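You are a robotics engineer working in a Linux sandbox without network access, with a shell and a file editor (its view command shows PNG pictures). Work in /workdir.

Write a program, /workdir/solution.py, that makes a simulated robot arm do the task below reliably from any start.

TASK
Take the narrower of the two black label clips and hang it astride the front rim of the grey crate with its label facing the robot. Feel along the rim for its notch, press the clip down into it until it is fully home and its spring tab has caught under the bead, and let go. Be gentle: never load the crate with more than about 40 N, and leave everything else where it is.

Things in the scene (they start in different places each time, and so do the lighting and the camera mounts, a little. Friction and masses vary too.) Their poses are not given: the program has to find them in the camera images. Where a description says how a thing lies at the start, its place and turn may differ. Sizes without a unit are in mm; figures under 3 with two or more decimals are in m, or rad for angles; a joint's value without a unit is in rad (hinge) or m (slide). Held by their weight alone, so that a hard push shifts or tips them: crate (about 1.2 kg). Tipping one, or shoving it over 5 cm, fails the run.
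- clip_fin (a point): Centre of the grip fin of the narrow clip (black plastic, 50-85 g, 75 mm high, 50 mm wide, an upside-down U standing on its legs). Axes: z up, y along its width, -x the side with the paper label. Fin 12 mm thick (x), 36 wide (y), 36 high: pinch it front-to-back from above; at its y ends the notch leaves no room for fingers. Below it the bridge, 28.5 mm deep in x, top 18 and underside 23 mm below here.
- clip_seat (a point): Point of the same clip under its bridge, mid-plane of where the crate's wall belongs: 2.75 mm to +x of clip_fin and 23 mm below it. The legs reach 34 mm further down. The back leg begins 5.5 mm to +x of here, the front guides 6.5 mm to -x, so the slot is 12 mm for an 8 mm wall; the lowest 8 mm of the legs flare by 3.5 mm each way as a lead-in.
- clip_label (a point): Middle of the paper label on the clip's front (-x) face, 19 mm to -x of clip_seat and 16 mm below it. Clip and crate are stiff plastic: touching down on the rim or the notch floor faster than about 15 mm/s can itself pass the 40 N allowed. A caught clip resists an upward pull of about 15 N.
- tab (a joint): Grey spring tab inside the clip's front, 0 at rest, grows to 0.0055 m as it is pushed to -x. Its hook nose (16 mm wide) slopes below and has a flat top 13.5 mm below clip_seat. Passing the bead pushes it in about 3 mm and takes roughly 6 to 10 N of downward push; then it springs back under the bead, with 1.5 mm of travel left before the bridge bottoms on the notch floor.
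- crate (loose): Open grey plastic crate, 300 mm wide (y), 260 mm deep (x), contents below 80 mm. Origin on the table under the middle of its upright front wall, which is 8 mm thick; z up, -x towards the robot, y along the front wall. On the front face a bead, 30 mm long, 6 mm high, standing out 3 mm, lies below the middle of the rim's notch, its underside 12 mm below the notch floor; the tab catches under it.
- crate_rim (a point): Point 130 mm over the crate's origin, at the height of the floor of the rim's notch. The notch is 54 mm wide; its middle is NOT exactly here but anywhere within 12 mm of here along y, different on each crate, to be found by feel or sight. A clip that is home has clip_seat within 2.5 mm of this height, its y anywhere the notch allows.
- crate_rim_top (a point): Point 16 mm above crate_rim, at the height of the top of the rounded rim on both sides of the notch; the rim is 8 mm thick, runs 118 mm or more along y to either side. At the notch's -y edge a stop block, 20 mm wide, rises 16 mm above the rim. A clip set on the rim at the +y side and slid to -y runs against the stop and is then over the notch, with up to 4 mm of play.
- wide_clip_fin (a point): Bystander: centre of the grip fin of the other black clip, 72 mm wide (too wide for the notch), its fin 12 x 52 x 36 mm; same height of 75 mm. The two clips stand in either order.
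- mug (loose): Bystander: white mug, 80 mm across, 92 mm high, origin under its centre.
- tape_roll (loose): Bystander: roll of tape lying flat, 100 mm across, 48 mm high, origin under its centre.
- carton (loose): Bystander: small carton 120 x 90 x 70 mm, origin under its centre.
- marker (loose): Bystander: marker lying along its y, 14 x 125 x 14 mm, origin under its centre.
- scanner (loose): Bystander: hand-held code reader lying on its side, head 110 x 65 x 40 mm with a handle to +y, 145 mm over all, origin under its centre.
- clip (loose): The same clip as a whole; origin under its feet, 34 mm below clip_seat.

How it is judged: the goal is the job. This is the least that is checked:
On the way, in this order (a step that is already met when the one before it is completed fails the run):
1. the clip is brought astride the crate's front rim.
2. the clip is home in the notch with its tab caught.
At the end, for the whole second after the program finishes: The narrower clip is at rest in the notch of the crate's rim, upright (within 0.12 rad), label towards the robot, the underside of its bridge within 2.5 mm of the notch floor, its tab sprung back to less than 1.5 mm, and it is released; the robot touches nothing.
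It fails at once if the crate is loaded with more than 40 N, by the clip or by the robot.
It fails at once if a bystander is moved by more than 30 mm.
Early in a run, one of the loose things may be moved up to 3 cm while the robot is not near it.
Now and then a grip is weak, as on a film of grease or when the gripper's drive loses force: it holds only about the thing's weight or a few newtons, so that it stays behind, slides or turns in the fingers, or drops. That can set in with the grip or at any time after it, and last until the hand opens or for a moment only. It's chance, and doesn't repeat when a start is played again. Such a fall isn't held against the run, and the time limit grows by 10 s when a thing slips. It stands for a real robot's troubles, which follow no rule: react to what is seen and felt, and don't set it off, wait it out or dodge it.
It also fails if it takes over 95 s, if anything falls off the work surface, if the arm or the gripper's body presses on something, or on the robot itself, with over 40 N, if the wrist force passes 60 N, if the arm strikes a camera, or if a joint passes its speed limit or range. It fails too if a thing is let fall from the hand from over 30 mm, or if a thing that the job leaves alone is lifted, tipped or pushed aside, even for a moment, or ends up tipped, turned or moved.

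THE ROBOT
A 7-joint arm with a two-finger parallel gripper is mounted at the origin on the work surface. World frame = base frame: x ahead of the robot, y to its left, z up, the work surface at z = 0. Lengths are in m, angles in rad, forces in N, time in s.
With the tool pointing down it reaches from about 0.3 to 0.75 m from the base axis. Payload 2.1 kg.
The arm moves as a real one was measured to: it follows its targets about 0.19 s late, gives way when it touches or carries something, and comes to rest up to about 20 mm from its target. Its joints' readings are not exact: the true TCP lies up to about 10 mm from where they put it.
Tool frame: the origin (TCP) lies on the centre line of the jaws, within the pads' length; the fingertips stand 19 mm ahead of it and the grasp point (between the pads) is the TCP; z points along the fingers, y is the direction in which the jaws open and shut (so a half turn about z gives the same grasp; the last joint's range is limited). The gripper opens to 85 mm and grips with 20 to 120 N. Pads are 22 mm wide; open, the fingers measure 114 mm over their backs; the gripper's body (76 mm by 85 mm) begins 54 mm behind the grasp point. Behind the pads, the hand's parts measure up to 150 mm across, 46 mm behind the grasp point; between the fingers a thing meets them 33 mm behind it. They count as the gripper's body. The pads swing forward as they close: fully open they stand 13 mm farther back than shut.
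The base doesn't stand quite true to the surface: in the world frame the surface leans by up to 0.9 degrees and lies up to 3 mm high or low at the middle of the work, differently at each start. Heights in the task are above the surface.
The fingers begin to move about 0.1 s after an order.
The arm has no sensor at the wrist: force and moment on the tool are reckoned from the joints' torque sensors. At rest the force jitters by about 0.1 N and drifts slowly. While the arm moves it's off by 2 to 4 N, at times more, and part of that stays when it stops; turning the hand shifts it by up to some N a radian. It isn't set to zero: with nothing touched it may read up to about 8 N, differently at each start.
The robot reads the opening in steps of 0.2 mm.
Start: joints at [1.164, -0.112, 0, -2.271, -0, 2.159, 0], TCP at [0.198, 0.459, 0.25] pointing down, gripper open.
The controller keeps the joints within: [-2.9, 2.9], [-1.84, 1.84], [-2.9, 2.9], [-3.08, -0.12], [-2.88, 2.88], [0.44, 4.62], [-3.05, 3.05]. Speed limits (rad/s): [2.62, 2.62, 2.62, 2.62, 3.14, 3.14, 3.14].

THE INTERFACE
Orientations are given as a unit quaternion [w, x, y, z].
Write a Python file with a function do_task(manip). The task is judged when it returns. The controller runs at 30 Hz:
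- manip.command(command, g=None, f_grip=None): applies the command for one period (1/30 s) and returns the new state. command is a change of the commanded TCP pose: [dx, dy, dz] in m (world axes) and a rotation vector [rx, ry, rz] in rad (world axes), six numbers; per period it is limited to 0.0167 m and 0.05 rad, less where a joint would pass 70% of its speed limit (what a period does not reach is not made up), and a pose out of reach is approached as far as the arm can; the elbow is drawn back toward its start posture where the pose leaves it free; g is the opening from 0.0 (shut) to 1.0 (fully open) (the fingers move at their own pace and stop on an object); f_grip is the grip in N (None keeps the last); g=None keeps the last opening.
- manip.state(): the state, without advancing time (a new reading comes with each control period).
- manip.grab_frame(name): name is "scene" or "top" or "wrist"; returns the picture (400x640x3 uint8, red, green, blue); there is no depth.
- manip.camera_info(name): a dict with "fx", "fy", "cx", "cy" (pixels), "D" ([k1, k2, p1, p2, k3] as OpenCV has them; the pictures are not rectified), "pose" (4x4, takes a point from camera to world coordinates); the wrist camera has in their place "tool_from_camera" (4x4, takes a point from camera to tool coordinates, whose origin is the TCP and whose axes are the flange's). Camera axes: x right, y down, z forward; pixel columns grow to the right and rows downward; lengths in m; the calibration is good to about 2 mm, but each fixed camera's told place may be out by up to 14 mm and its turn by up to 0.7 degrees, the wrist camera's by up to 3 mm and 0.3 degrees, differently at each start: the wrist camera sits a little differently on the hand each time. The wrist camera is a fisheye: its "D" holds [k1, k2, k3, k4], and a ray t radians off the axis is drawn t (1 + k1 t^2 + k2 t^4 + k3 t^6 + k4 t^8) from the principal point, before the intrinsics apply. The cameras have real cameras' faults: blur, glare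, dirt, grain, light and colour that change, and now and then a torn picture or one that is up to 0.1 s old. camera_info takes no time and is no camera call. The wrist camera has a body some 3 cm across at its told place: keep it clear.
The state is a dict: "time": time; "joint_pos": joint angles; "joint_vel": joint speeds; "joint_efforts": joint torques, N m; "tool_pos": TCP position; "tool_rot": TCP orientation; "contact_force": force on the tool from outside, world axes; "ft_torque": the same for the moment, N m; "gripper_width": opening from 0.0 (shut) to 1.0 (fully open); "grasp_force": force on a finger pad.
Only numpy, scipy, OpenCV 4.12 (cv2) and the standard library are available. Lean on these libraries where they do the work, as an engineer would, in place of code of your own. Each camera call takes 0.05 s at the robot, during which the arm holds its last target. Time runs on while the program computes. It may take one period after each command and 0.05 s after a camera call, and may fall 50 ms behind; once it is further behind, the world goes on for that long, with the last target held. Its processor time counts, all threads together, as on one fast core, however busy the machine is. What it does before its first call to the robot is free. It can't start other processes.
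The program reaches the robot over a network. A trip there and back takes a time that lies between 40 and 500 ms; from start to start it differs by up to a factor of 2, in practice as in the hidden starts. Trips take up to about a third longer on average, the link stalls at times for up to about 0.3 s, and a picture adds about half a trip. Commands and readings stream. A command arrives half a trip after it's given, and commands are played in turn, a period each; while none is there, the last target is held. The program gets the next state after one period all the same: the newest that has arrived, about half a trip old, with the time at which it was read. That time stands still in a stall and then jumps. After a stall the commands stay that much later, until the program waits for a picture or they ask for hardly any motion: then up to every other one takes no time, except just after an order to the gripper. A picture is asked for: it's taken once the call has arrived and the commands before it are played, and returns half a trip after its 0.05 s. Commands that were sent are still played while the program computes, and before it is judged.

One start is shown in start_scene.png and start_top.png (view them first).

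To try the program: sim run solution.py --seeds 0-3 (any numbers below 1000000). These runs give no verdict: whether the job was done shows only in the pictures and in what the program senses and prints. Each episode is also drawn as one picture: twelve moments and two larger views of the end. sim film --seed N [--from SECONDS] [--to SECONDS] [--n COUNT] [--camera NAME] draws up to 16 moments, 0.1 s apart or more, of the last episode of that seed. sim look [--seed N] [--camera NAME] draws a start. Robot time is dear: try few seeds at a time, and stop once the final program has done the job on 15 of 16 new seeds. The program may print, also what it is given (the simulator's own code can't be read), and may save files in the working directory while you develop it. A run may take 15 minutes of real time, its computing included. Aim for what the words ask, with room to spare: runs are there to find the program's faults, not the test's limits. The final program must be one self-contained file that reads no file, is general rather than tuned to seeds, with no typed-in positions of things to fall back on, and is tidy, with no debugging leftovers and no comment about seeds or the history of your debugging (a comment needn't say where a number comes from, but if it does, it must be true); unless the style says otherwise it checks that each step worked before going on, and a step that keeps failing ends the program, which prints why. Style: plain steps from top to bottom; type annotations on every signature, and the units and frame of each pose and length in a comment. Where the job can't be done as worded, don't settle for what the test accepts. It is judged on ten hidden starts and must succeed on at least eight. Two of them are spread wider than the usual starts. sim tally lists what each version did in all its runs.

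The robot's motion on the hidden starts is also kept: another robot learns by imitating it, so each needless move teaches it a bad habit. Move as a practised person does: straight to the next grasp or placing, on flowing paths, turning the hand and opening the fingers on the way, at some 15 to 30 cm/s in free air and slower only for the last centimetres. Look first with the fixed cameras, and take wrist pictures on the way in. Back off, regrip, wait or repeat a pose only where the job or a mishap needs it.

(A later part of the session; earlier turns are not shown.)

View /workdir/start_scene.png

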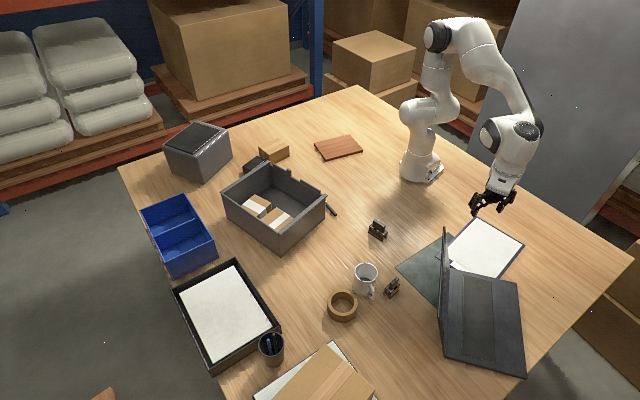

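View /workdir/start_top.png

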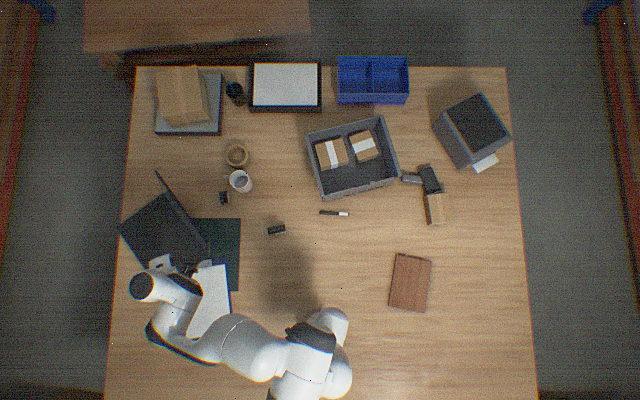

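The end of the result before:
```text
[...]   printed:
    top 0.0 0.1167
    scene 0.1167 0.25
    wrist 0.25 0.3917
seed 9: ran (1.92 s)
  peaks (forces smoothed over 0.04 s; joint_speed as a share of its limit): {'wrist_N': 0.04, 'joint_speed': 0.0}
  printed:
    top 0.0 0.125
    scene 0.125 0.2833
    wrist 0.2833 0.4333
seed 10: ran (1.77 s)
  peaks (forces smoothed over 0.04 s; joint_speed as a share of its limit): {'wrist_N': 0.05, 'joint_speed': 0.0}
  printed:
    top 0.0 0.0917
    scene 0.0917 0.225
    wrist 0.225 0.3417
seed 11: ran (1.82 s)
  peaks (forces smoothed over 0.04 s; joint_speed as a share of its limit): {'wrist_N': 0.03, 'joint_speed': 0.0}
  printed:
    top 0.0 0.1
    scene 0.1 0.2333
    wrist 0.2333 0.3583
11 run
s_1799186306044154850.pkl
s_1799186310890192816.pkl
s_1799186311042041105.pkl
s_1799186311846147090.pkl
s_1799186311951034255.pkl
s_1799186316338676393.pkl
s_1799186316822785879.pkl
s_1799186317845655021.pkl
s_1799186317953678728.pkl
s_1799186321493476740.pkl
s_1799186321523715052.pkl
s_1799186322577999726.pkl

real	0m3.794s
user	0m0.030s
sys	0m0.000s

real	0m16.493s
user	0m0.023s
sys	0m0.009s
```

```bash
cd /workdir; cat > dev.py <<'E'
import numpy as np, pickle, glob, cv2
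def load(pat='data/s_*.pkl'): return [pickle.load(open(f,'rb')) for f in sorted(glob.glob(pat))]
def proj(info,P):
    T=np.linalg.inv(info['pose']);K=np.array([[info['fx'],0,info['cx']],[0,info['fy'],info['cy']],[0,0,1]])
    return cv2.projectPoints(P.reshape(-1,3)@T[:3,:3].T+T[:3,3],np.zeros(3),np.zeros(3),K,info['D'])[0].reshape(P.shape[:-1]+(2,))
def ortho(img,info,z,res=.002):
    xs=np.arange(.9,.2,-res);ys=np.arange(.5,-.5,-res)
    X,Y=np.meshgrid(xs,ys,indexing='ij');uv=proj(info,np.dstack([X,Y,0*X+z])).astype('f4')
    return cv2.remap(img,uv[...,0],uv[...,1],cv2.INTER_CUBIC)
def grid(ims,c,name='v.png'):
    ims=list(ims)
    while len(ims)%c: ims.append(0*ims[0])
    cv2.imwrite(name,np.vstack([np.hstack(ims[i:i+c]) for i in range(0,len(ims),c)])[...,::-1])
E
python3 -c "
from dev import *
D=load()
grid([ortho(d['top'],d['info']['top'],.04) for d in D],3)
grid([ortho(d['scene'],d['info']['scene'],.04) for d in D],3,'v2.png')
for d in D: print(d['info']['top']['pose'][:3,3],d['info']['scene']['pose'][:3,3],d['info']['wrist']['tool_from_camera'][:3,2:].T.ravel().round(4))
"
```

View /workdir/v.png

View /workdir/v2.png

```text
[ 0.27371224 -0.01191427  1.54664806] [1.12803917 0.78968955 1.12424412] [ 2.722e-01 -1.000e-04  9.623e-01 -6.760e-02  4.300e-03 -1.230e-01]
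[0.26020346 0.01135614 1.57178395] [1.14158314 0.80022668 1.10231535] [ 2.722e-01 -1.000e-04  9.623e-01 -6.760e-02  4.300e-03 -1.230e-01]
[0.26529698 0.01587395 1.56202807] [1.14721492 0.78084576 1.06079299] [ 2.722e-01 -1.000e-04  9.623e-01 -6.760e-02  4.300e-03 -1.230e-01]
[0.25308742 0.00464412 1.56587165] [1.12993285 0.79326794 1.10494484] [ 2.722e-01 -1.000e-04  9.623e-01 -6.760e-02  4.300e-03 -1.230e-01]
[0.2623664  0.00445816 1.56406411] [1.15271681 0.82358519 1.09675104] [ 2.722e-01 -1.000e-04  9.623e-01 -6.760e-02  4.300e-03 -1.230e-01]
[0.26044494 0.00386568 1.54791862] [1.13819529 0.77769386 1.10667364] [ 2.722e-01 -1.000e-04  9.623e-01 -6.760e-02  4.300e-03 -1.230e-01]
[ 0.30031415 -0.00424572  1.56171048] [1.14310918 0.79710212 1.10456432] [ 2.722e-01 -1.000e-04  9.623e-01 -6.760e-02  4.300e-03 -1.230e-01]
[ 0.22984286 -0.01787461  1.54394435] [1.11226196 0.77533099 1.08602323] [ 2.722e-01 -1.000e-04  9.623e-01 -6.760e-02  4.300e-03 -1.230e-01]
[0.28999409 0.01857626 1.5623349 ] [1.17121497 0.80438349 1.06587642] [ 2.722e-01 -1.000e-04  9.623e-01 -6.760e-02  4.300e-03 -1.230e-01]
[0.28131144 0.02415122 1.5691597 ] [1.14125829 0.81619815 1.07292923] [ 2.722e-01 -1.000e-04  9.623e-01 -6.760e-02  4.300e-03 -1.230e-01]
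[ 0.30351298 -0.01145468  1.57448482] [1.14197617 0.8049653  1.09705372] [ 2.722e-01 -1.000e-04  9.623e-01 -6.760e-02  4.300e-03 -1.230e-01]
[0.24350822 0.01140232 1.56822964] [1.114645   0.82298312 1.09083971] [ 2.722e-01 -1.000e-04  9.623e-01 -6.760e-02  4.300e-03 -1.230e-01]
```

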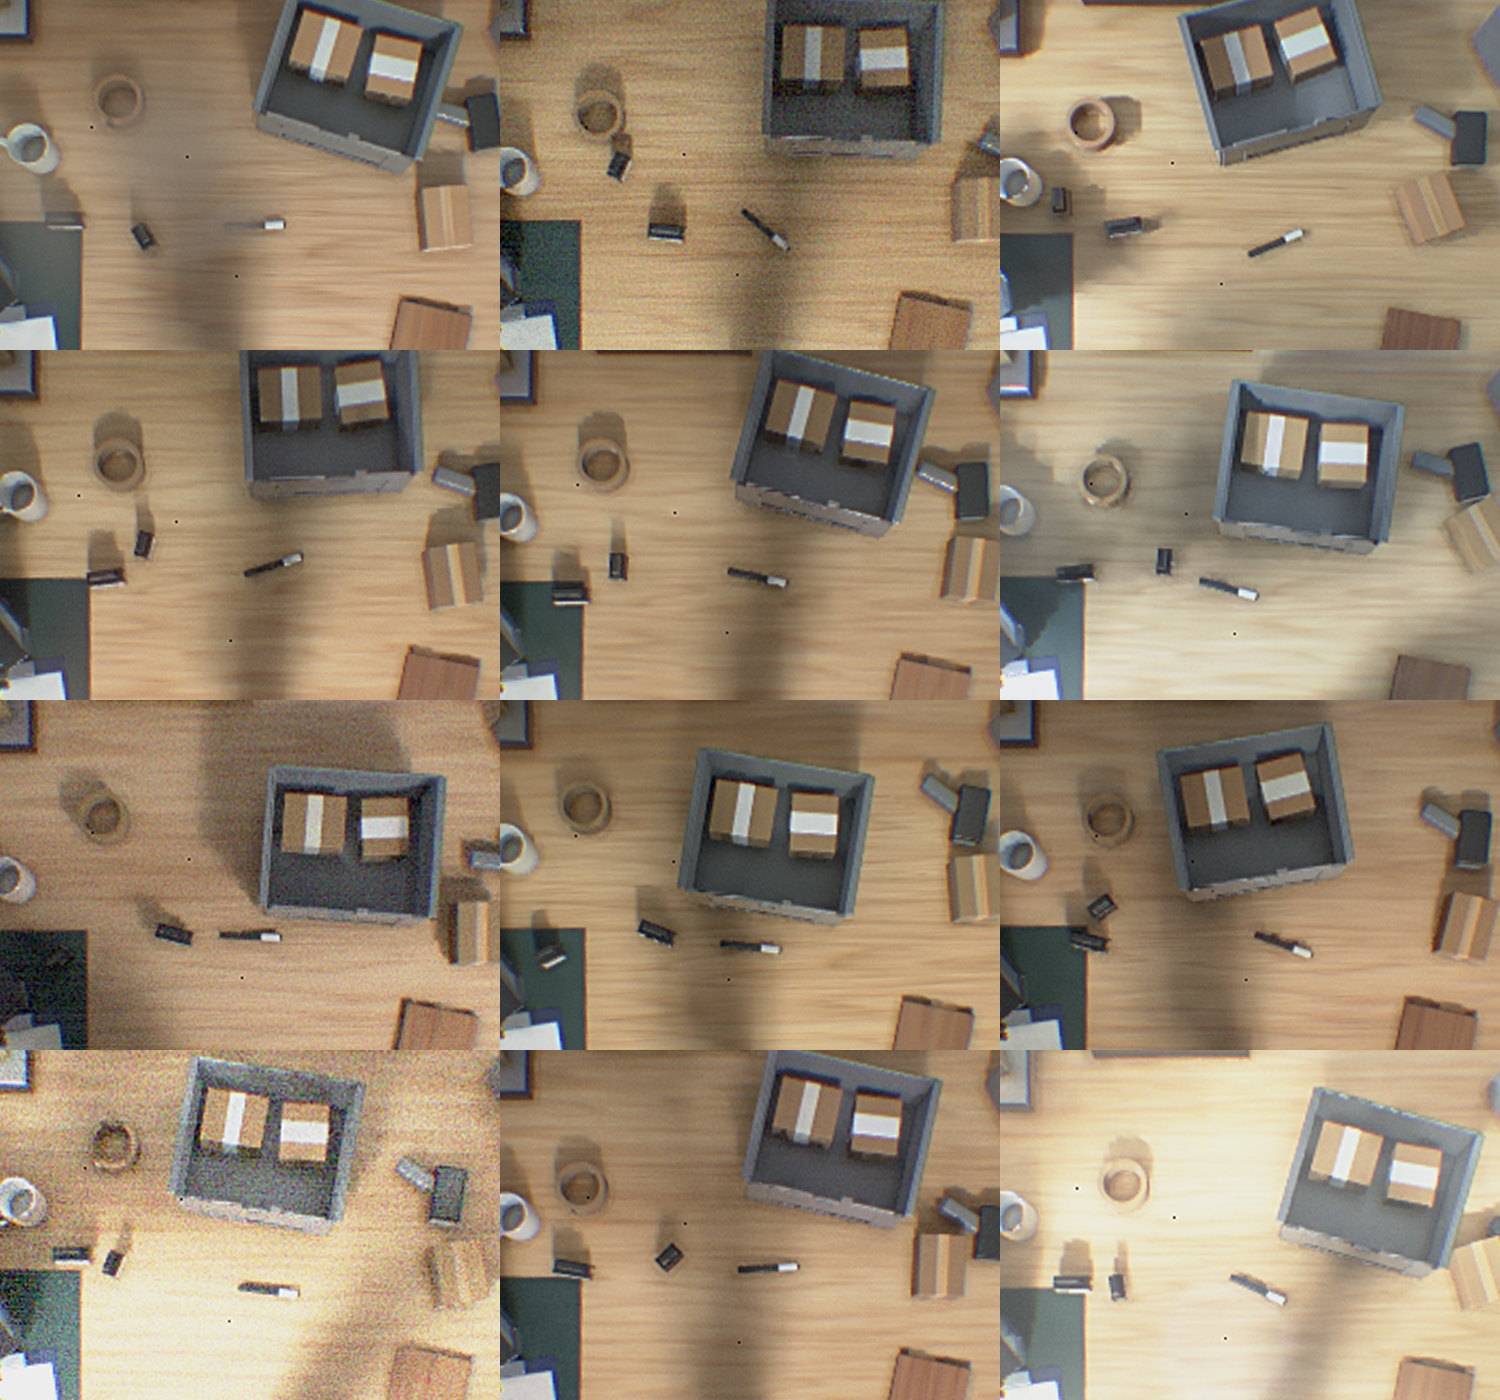

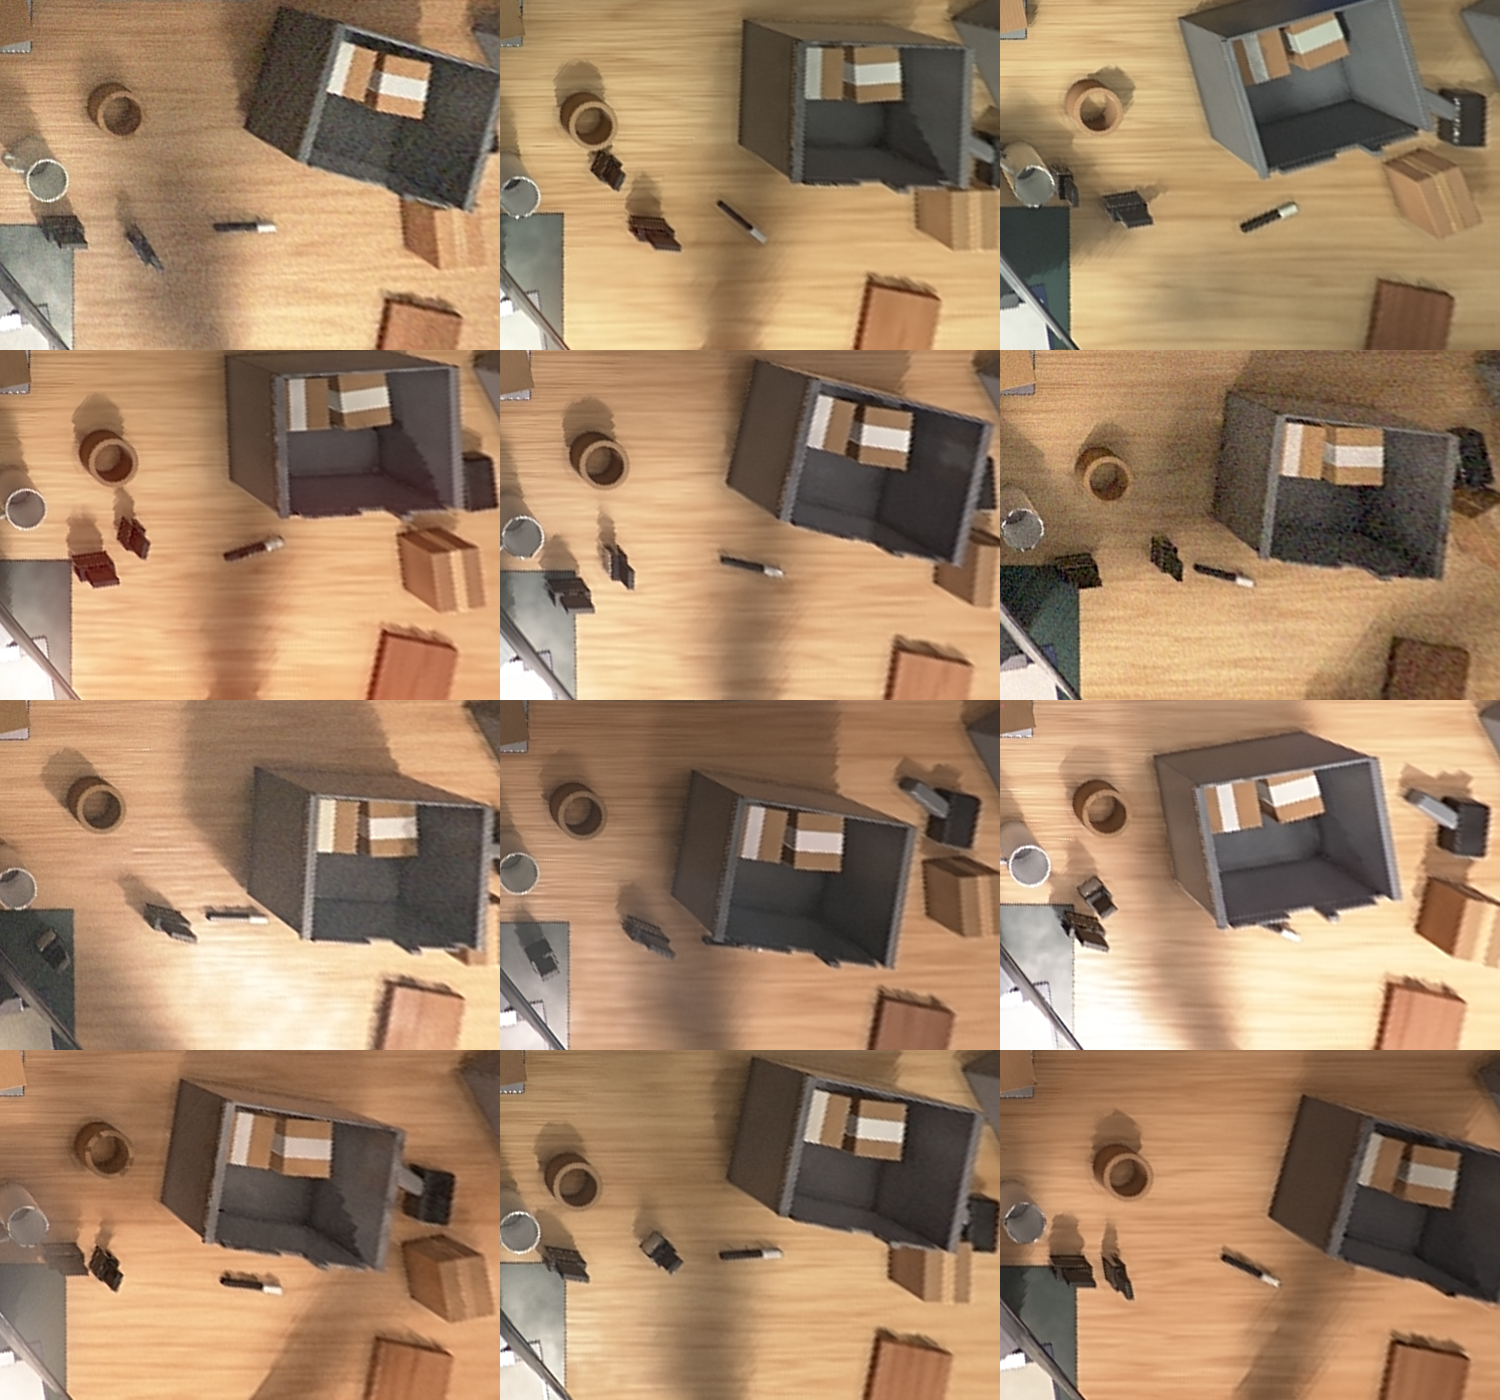

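```bash
cd /workdir; cat > probe1.py <<'E'
import numpy as np, pickle
from scipy.spatial.transform import Rotation as R
def rot(s): return R.from_quat(np.roll(s['tool_rot'],-1))
def down(yaw): return R.from_euler('z',yaw)*R.from_euler('x',np.pi)
def do_task(manip):
    s=manip.state(); c={'p':s['tool_pos'].copy(),'r':rot(s)}
    log=[];pics=[]
    def step(p,r,g):
        s=manip.command(np.r_[p-c['p'],(r*c['r'].inv()).as_rotvec()],g); c['p']=p;c['r']=r
        log.append((p,r.as_quat(),s))
    def go(p,yaw,T,g=None,hold=18):
        p0,r0=c['p'],c['r'];w=(down(np.radians(yaw))*r0.inv()).as_rotvec();n=int(T*30)
        for i in range(1,n+1+hold):
            u=min(i/n,1);u=u**3*(10-15*u+6*u*u); step(p0+(np.array(p)-p0)*u,R.from_rotvec(w*u)*r0,g)
        im=manip.grab_frame('wrist');s=manip.state();pics.append((im,s))
        print(round(s['time'],2),((s['tool_pos']-c['p'])*1e3).round(1),np.degrees((rot(s)*c['r'].inv()).as_rotvec()).round(2),s['contact_force'].round(1),s['gripper_width'])
    go([.36,.27,.2],60,1.3)
    go([.428,.214,.14],30,1,.5)
    go([.428,.214,.11],30,.6)
    go([.40,.26,.11],120,1.5)
    go([.45,.17,.11],-58,2.6)
    go([.50,-.05,.24],73,2,.15)
    go([.59,-.16,.24],73,1)
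    go([.59,-.16,.205],73,.6)
    go([.58,-.16,.205],-17,1.5,1)
    go([.59,-.16,.205],-107,1.5,.15)
    pickle.dump((log,pics,manip.camera_info('wrist')),open('data/p1.pkl','wb'))
E
sim run probe1.py --seeds 0; python3 -c "
from dev import *
log,pics,info=pickle.load(open('data/p1.pkl','rb'))
grid([p[0] for p in pics],3)
grid([cv2.resize(p[0][100:300,200:440],None,fx=4,fy=4,interpolation=cv2.INTER_CUBIC) for p in pics[1:5]],2,'v2.png')
"
```

View /workdir/v.png

View /workdir/v2.png

```text
seed 0: ran (22.32 s)
  peaks (forces smoothed over 0.04 s; joint_speed as a share of its limit): {'wrist_N': 1.69, 'joint_speed': 0.61}
  printed:
    2.01 [-0.4  3.4 -2.1] [-0.46  0.92 -1.13] [ 2.6  2.7 -3.6] 1.0007259953161591
    3.74 [-4.9 -3.6 -1.3] [-0.47  0.21  1.44] [ 3.1 -0.4 -2.7] 0.5003629976580796
    5.09 [-2.3 -2.3 -1.3] [-0.69  0.37  1.  ] [ 4.  -0.4 -2. ] 0.5003629976580796
    7.33 [-2.4  0.5 -1.6] [ -0.31   0.61 -10.35] [-4.1  1.  -2.9] 0.5003629976580796
    10.7 [-4.9 -2.8 -1.3] [-0.56  0.55 22.78] [ 6.2 -6.9 -2.3] 0.5003629976580796
    13.43 [ 1.5  4.5 -6.7] [ 0.74 -0.58  0.69] [-0.   2.2 -2.4] 0.1499063231850117
    15.18 [-1.4  1.2 -4.9] [-0.51 -0.46  1.17] [-0.7  1.2 -2.7] 0.1499063231850117
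    16.52 [-1.7  2.1 -3.1] [0.33 1.08 1.18] [-0.3  2.3 -1.5] 0.1499063231850117
    18.76 [ 4.1 -2.4 -5.4] [-0.03  0.94 12.38] [ 7.1 -4.6 -2.7] 1.0007259953161591
    20.99 [-4.7  0.4 -4.9] [-0.19  0.91 21.66] [  2.4 -12.5  -2.9] 0.1499063231850117
seed 0 drawn, picture: /workdir/pics/film_13_0.png
1 run
```

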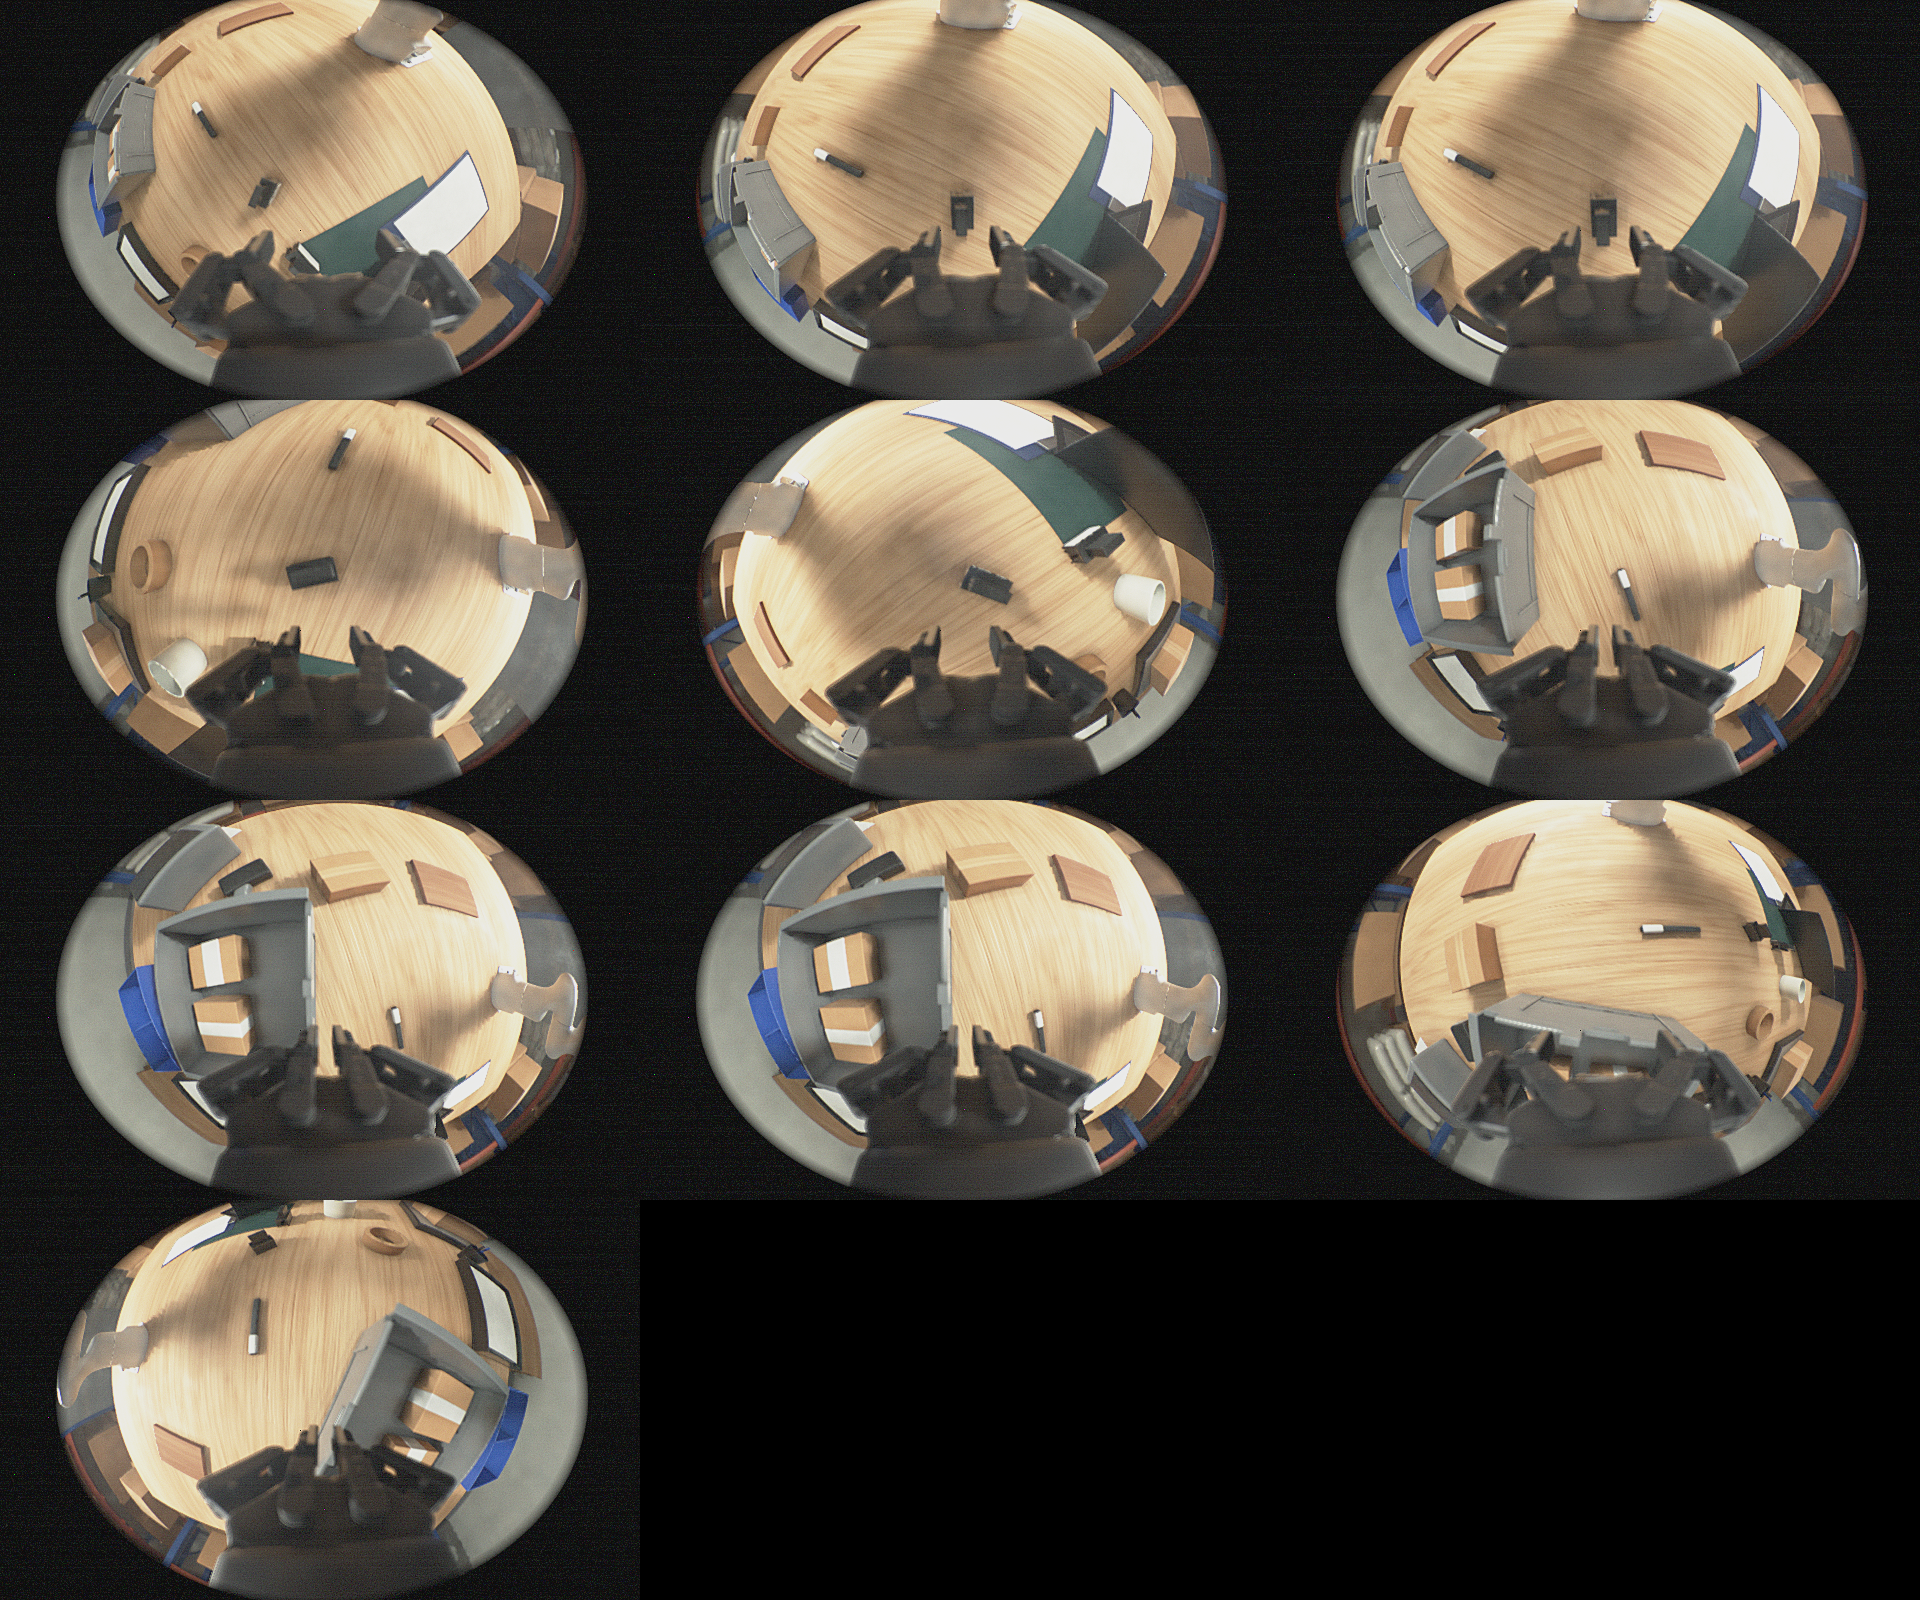

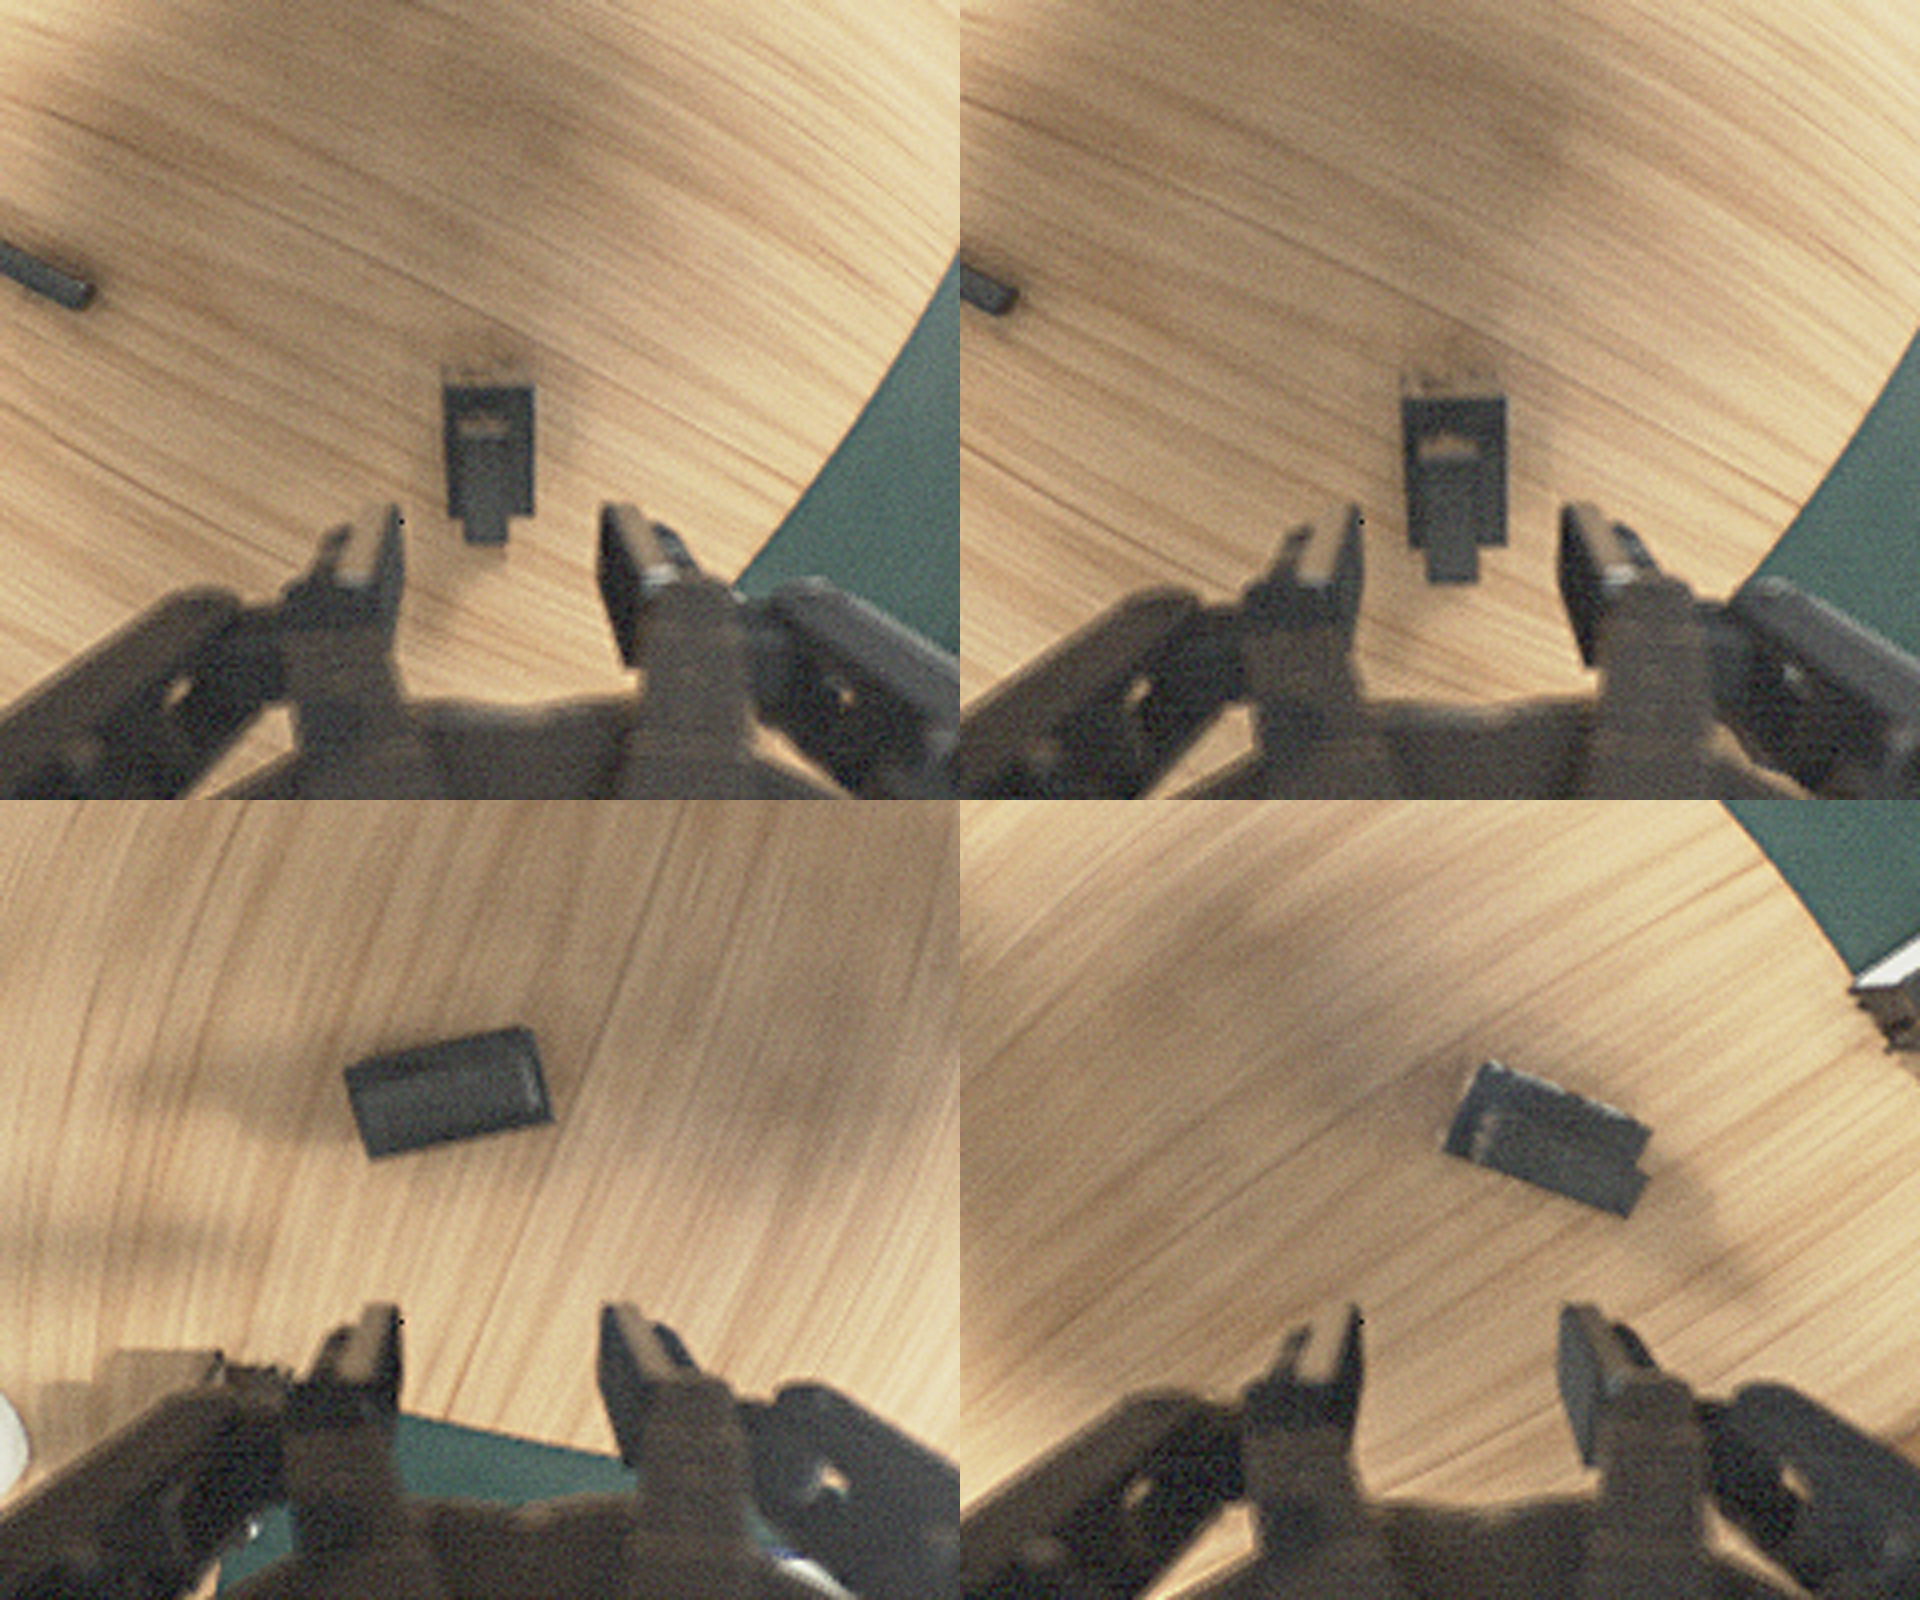

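```bash
cd /workdir; python3 -c "import matplotlib" ; cat >> dev.py <<'E'
def plot(series,t,name='v2.png',W=1800,H=260):
    out=[]
    cols=[(220,0,0),(0,150,0),(0,0,255),(0,0,0),(200,0,200),(0,160,160),(200,140,0)]
    for title,Y in series:
        Y=np.array(Y,float).reshape(len(t),-1);im=np.full((H,W,3),255,'u1');lo,hi=np.nanmin(Y),np.nanmax(Y)+1e-9
        fx=lambda v:(60+(v-t[0])/(t[-1]-t[0])*(W-70));fy=lambda v:H-15-(v-lo)/(hi-lo)*(H-30)
        def ticks(a,b,n):
            s=10**np.floor(np.log10((b-a)/n));s*=[k for k in(1,2,5,10) if (b-a)/(s*k)<=n][0];return np.arange(np.ceil(a/s)*s,b,s)
        for v in ticks(lo,hi,10): cv2.line(im,(60,int(fy(v))),(W,int(fy(v))),(220,)*3);cv2.putText(im,'%g'%round(v,4),(2,int(fy(v))+4),0,.4,(0,0,0))
        for v in ticks(t[0],t[-1],30): cv2.line(im,(int(fx(v)),0),(int(fx(v)),H),(220,)*3);cv2.putText(im,'%g'%round(v,3),(int(fx(v)),H-3),0,.4,(0,0,0))
        for j in range(Y.shape[1]): cv2.polylines(im,[np.c_[fx(np.array(t)),fy(Y[:,j])].astype('i4')],False,cols[j],1,cv2.LINE_AA)
        cv2.putText(im,title,(70,14),0,.5,(0,0,0));out.append(im)
    grid(out,1,name)
def zoom(im,x0,y0,w,h,f): return cv2.resize(im[y0:y0+h,x0:x0+w],None,fx=f,fy=f,interpolation=cv2.INTER_CUBIC)
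E
python3 -c "
from dev import *
log,pics,info=pickle.load(open('data/p1.pkl','rb'))
grid([zoom(pics[5][0],100,50,220,220,4),zoom(pics[7][0],130,60,220,220,4),zoom(pics[8][0],200,120,220,220,4),zoom(pics[9][0],300,80,220,220,4)],2)
t=[l[2]['time'] for l in log]
plot([('pos',[l[2]['tool_pos'] for l in log]),('err',np.clip([1e3*(l[2]['tool_pos']-l[0]) for l in log],-15,15)),('F',[l[2]['contact_force'] for l in log]),('M',[l[2]['ft_torque'] for l in log]),('qd',[l[2]['joint_vel'] for l in log])],t)
"
```

View /workdir/v.png

View /workdir/v2.png

```text
Traceback (most recent call last):
  File "<string>", line 1, in <module>
    import matplotlib
ModuleNotFoundError: No module named 'matplotlib'
```

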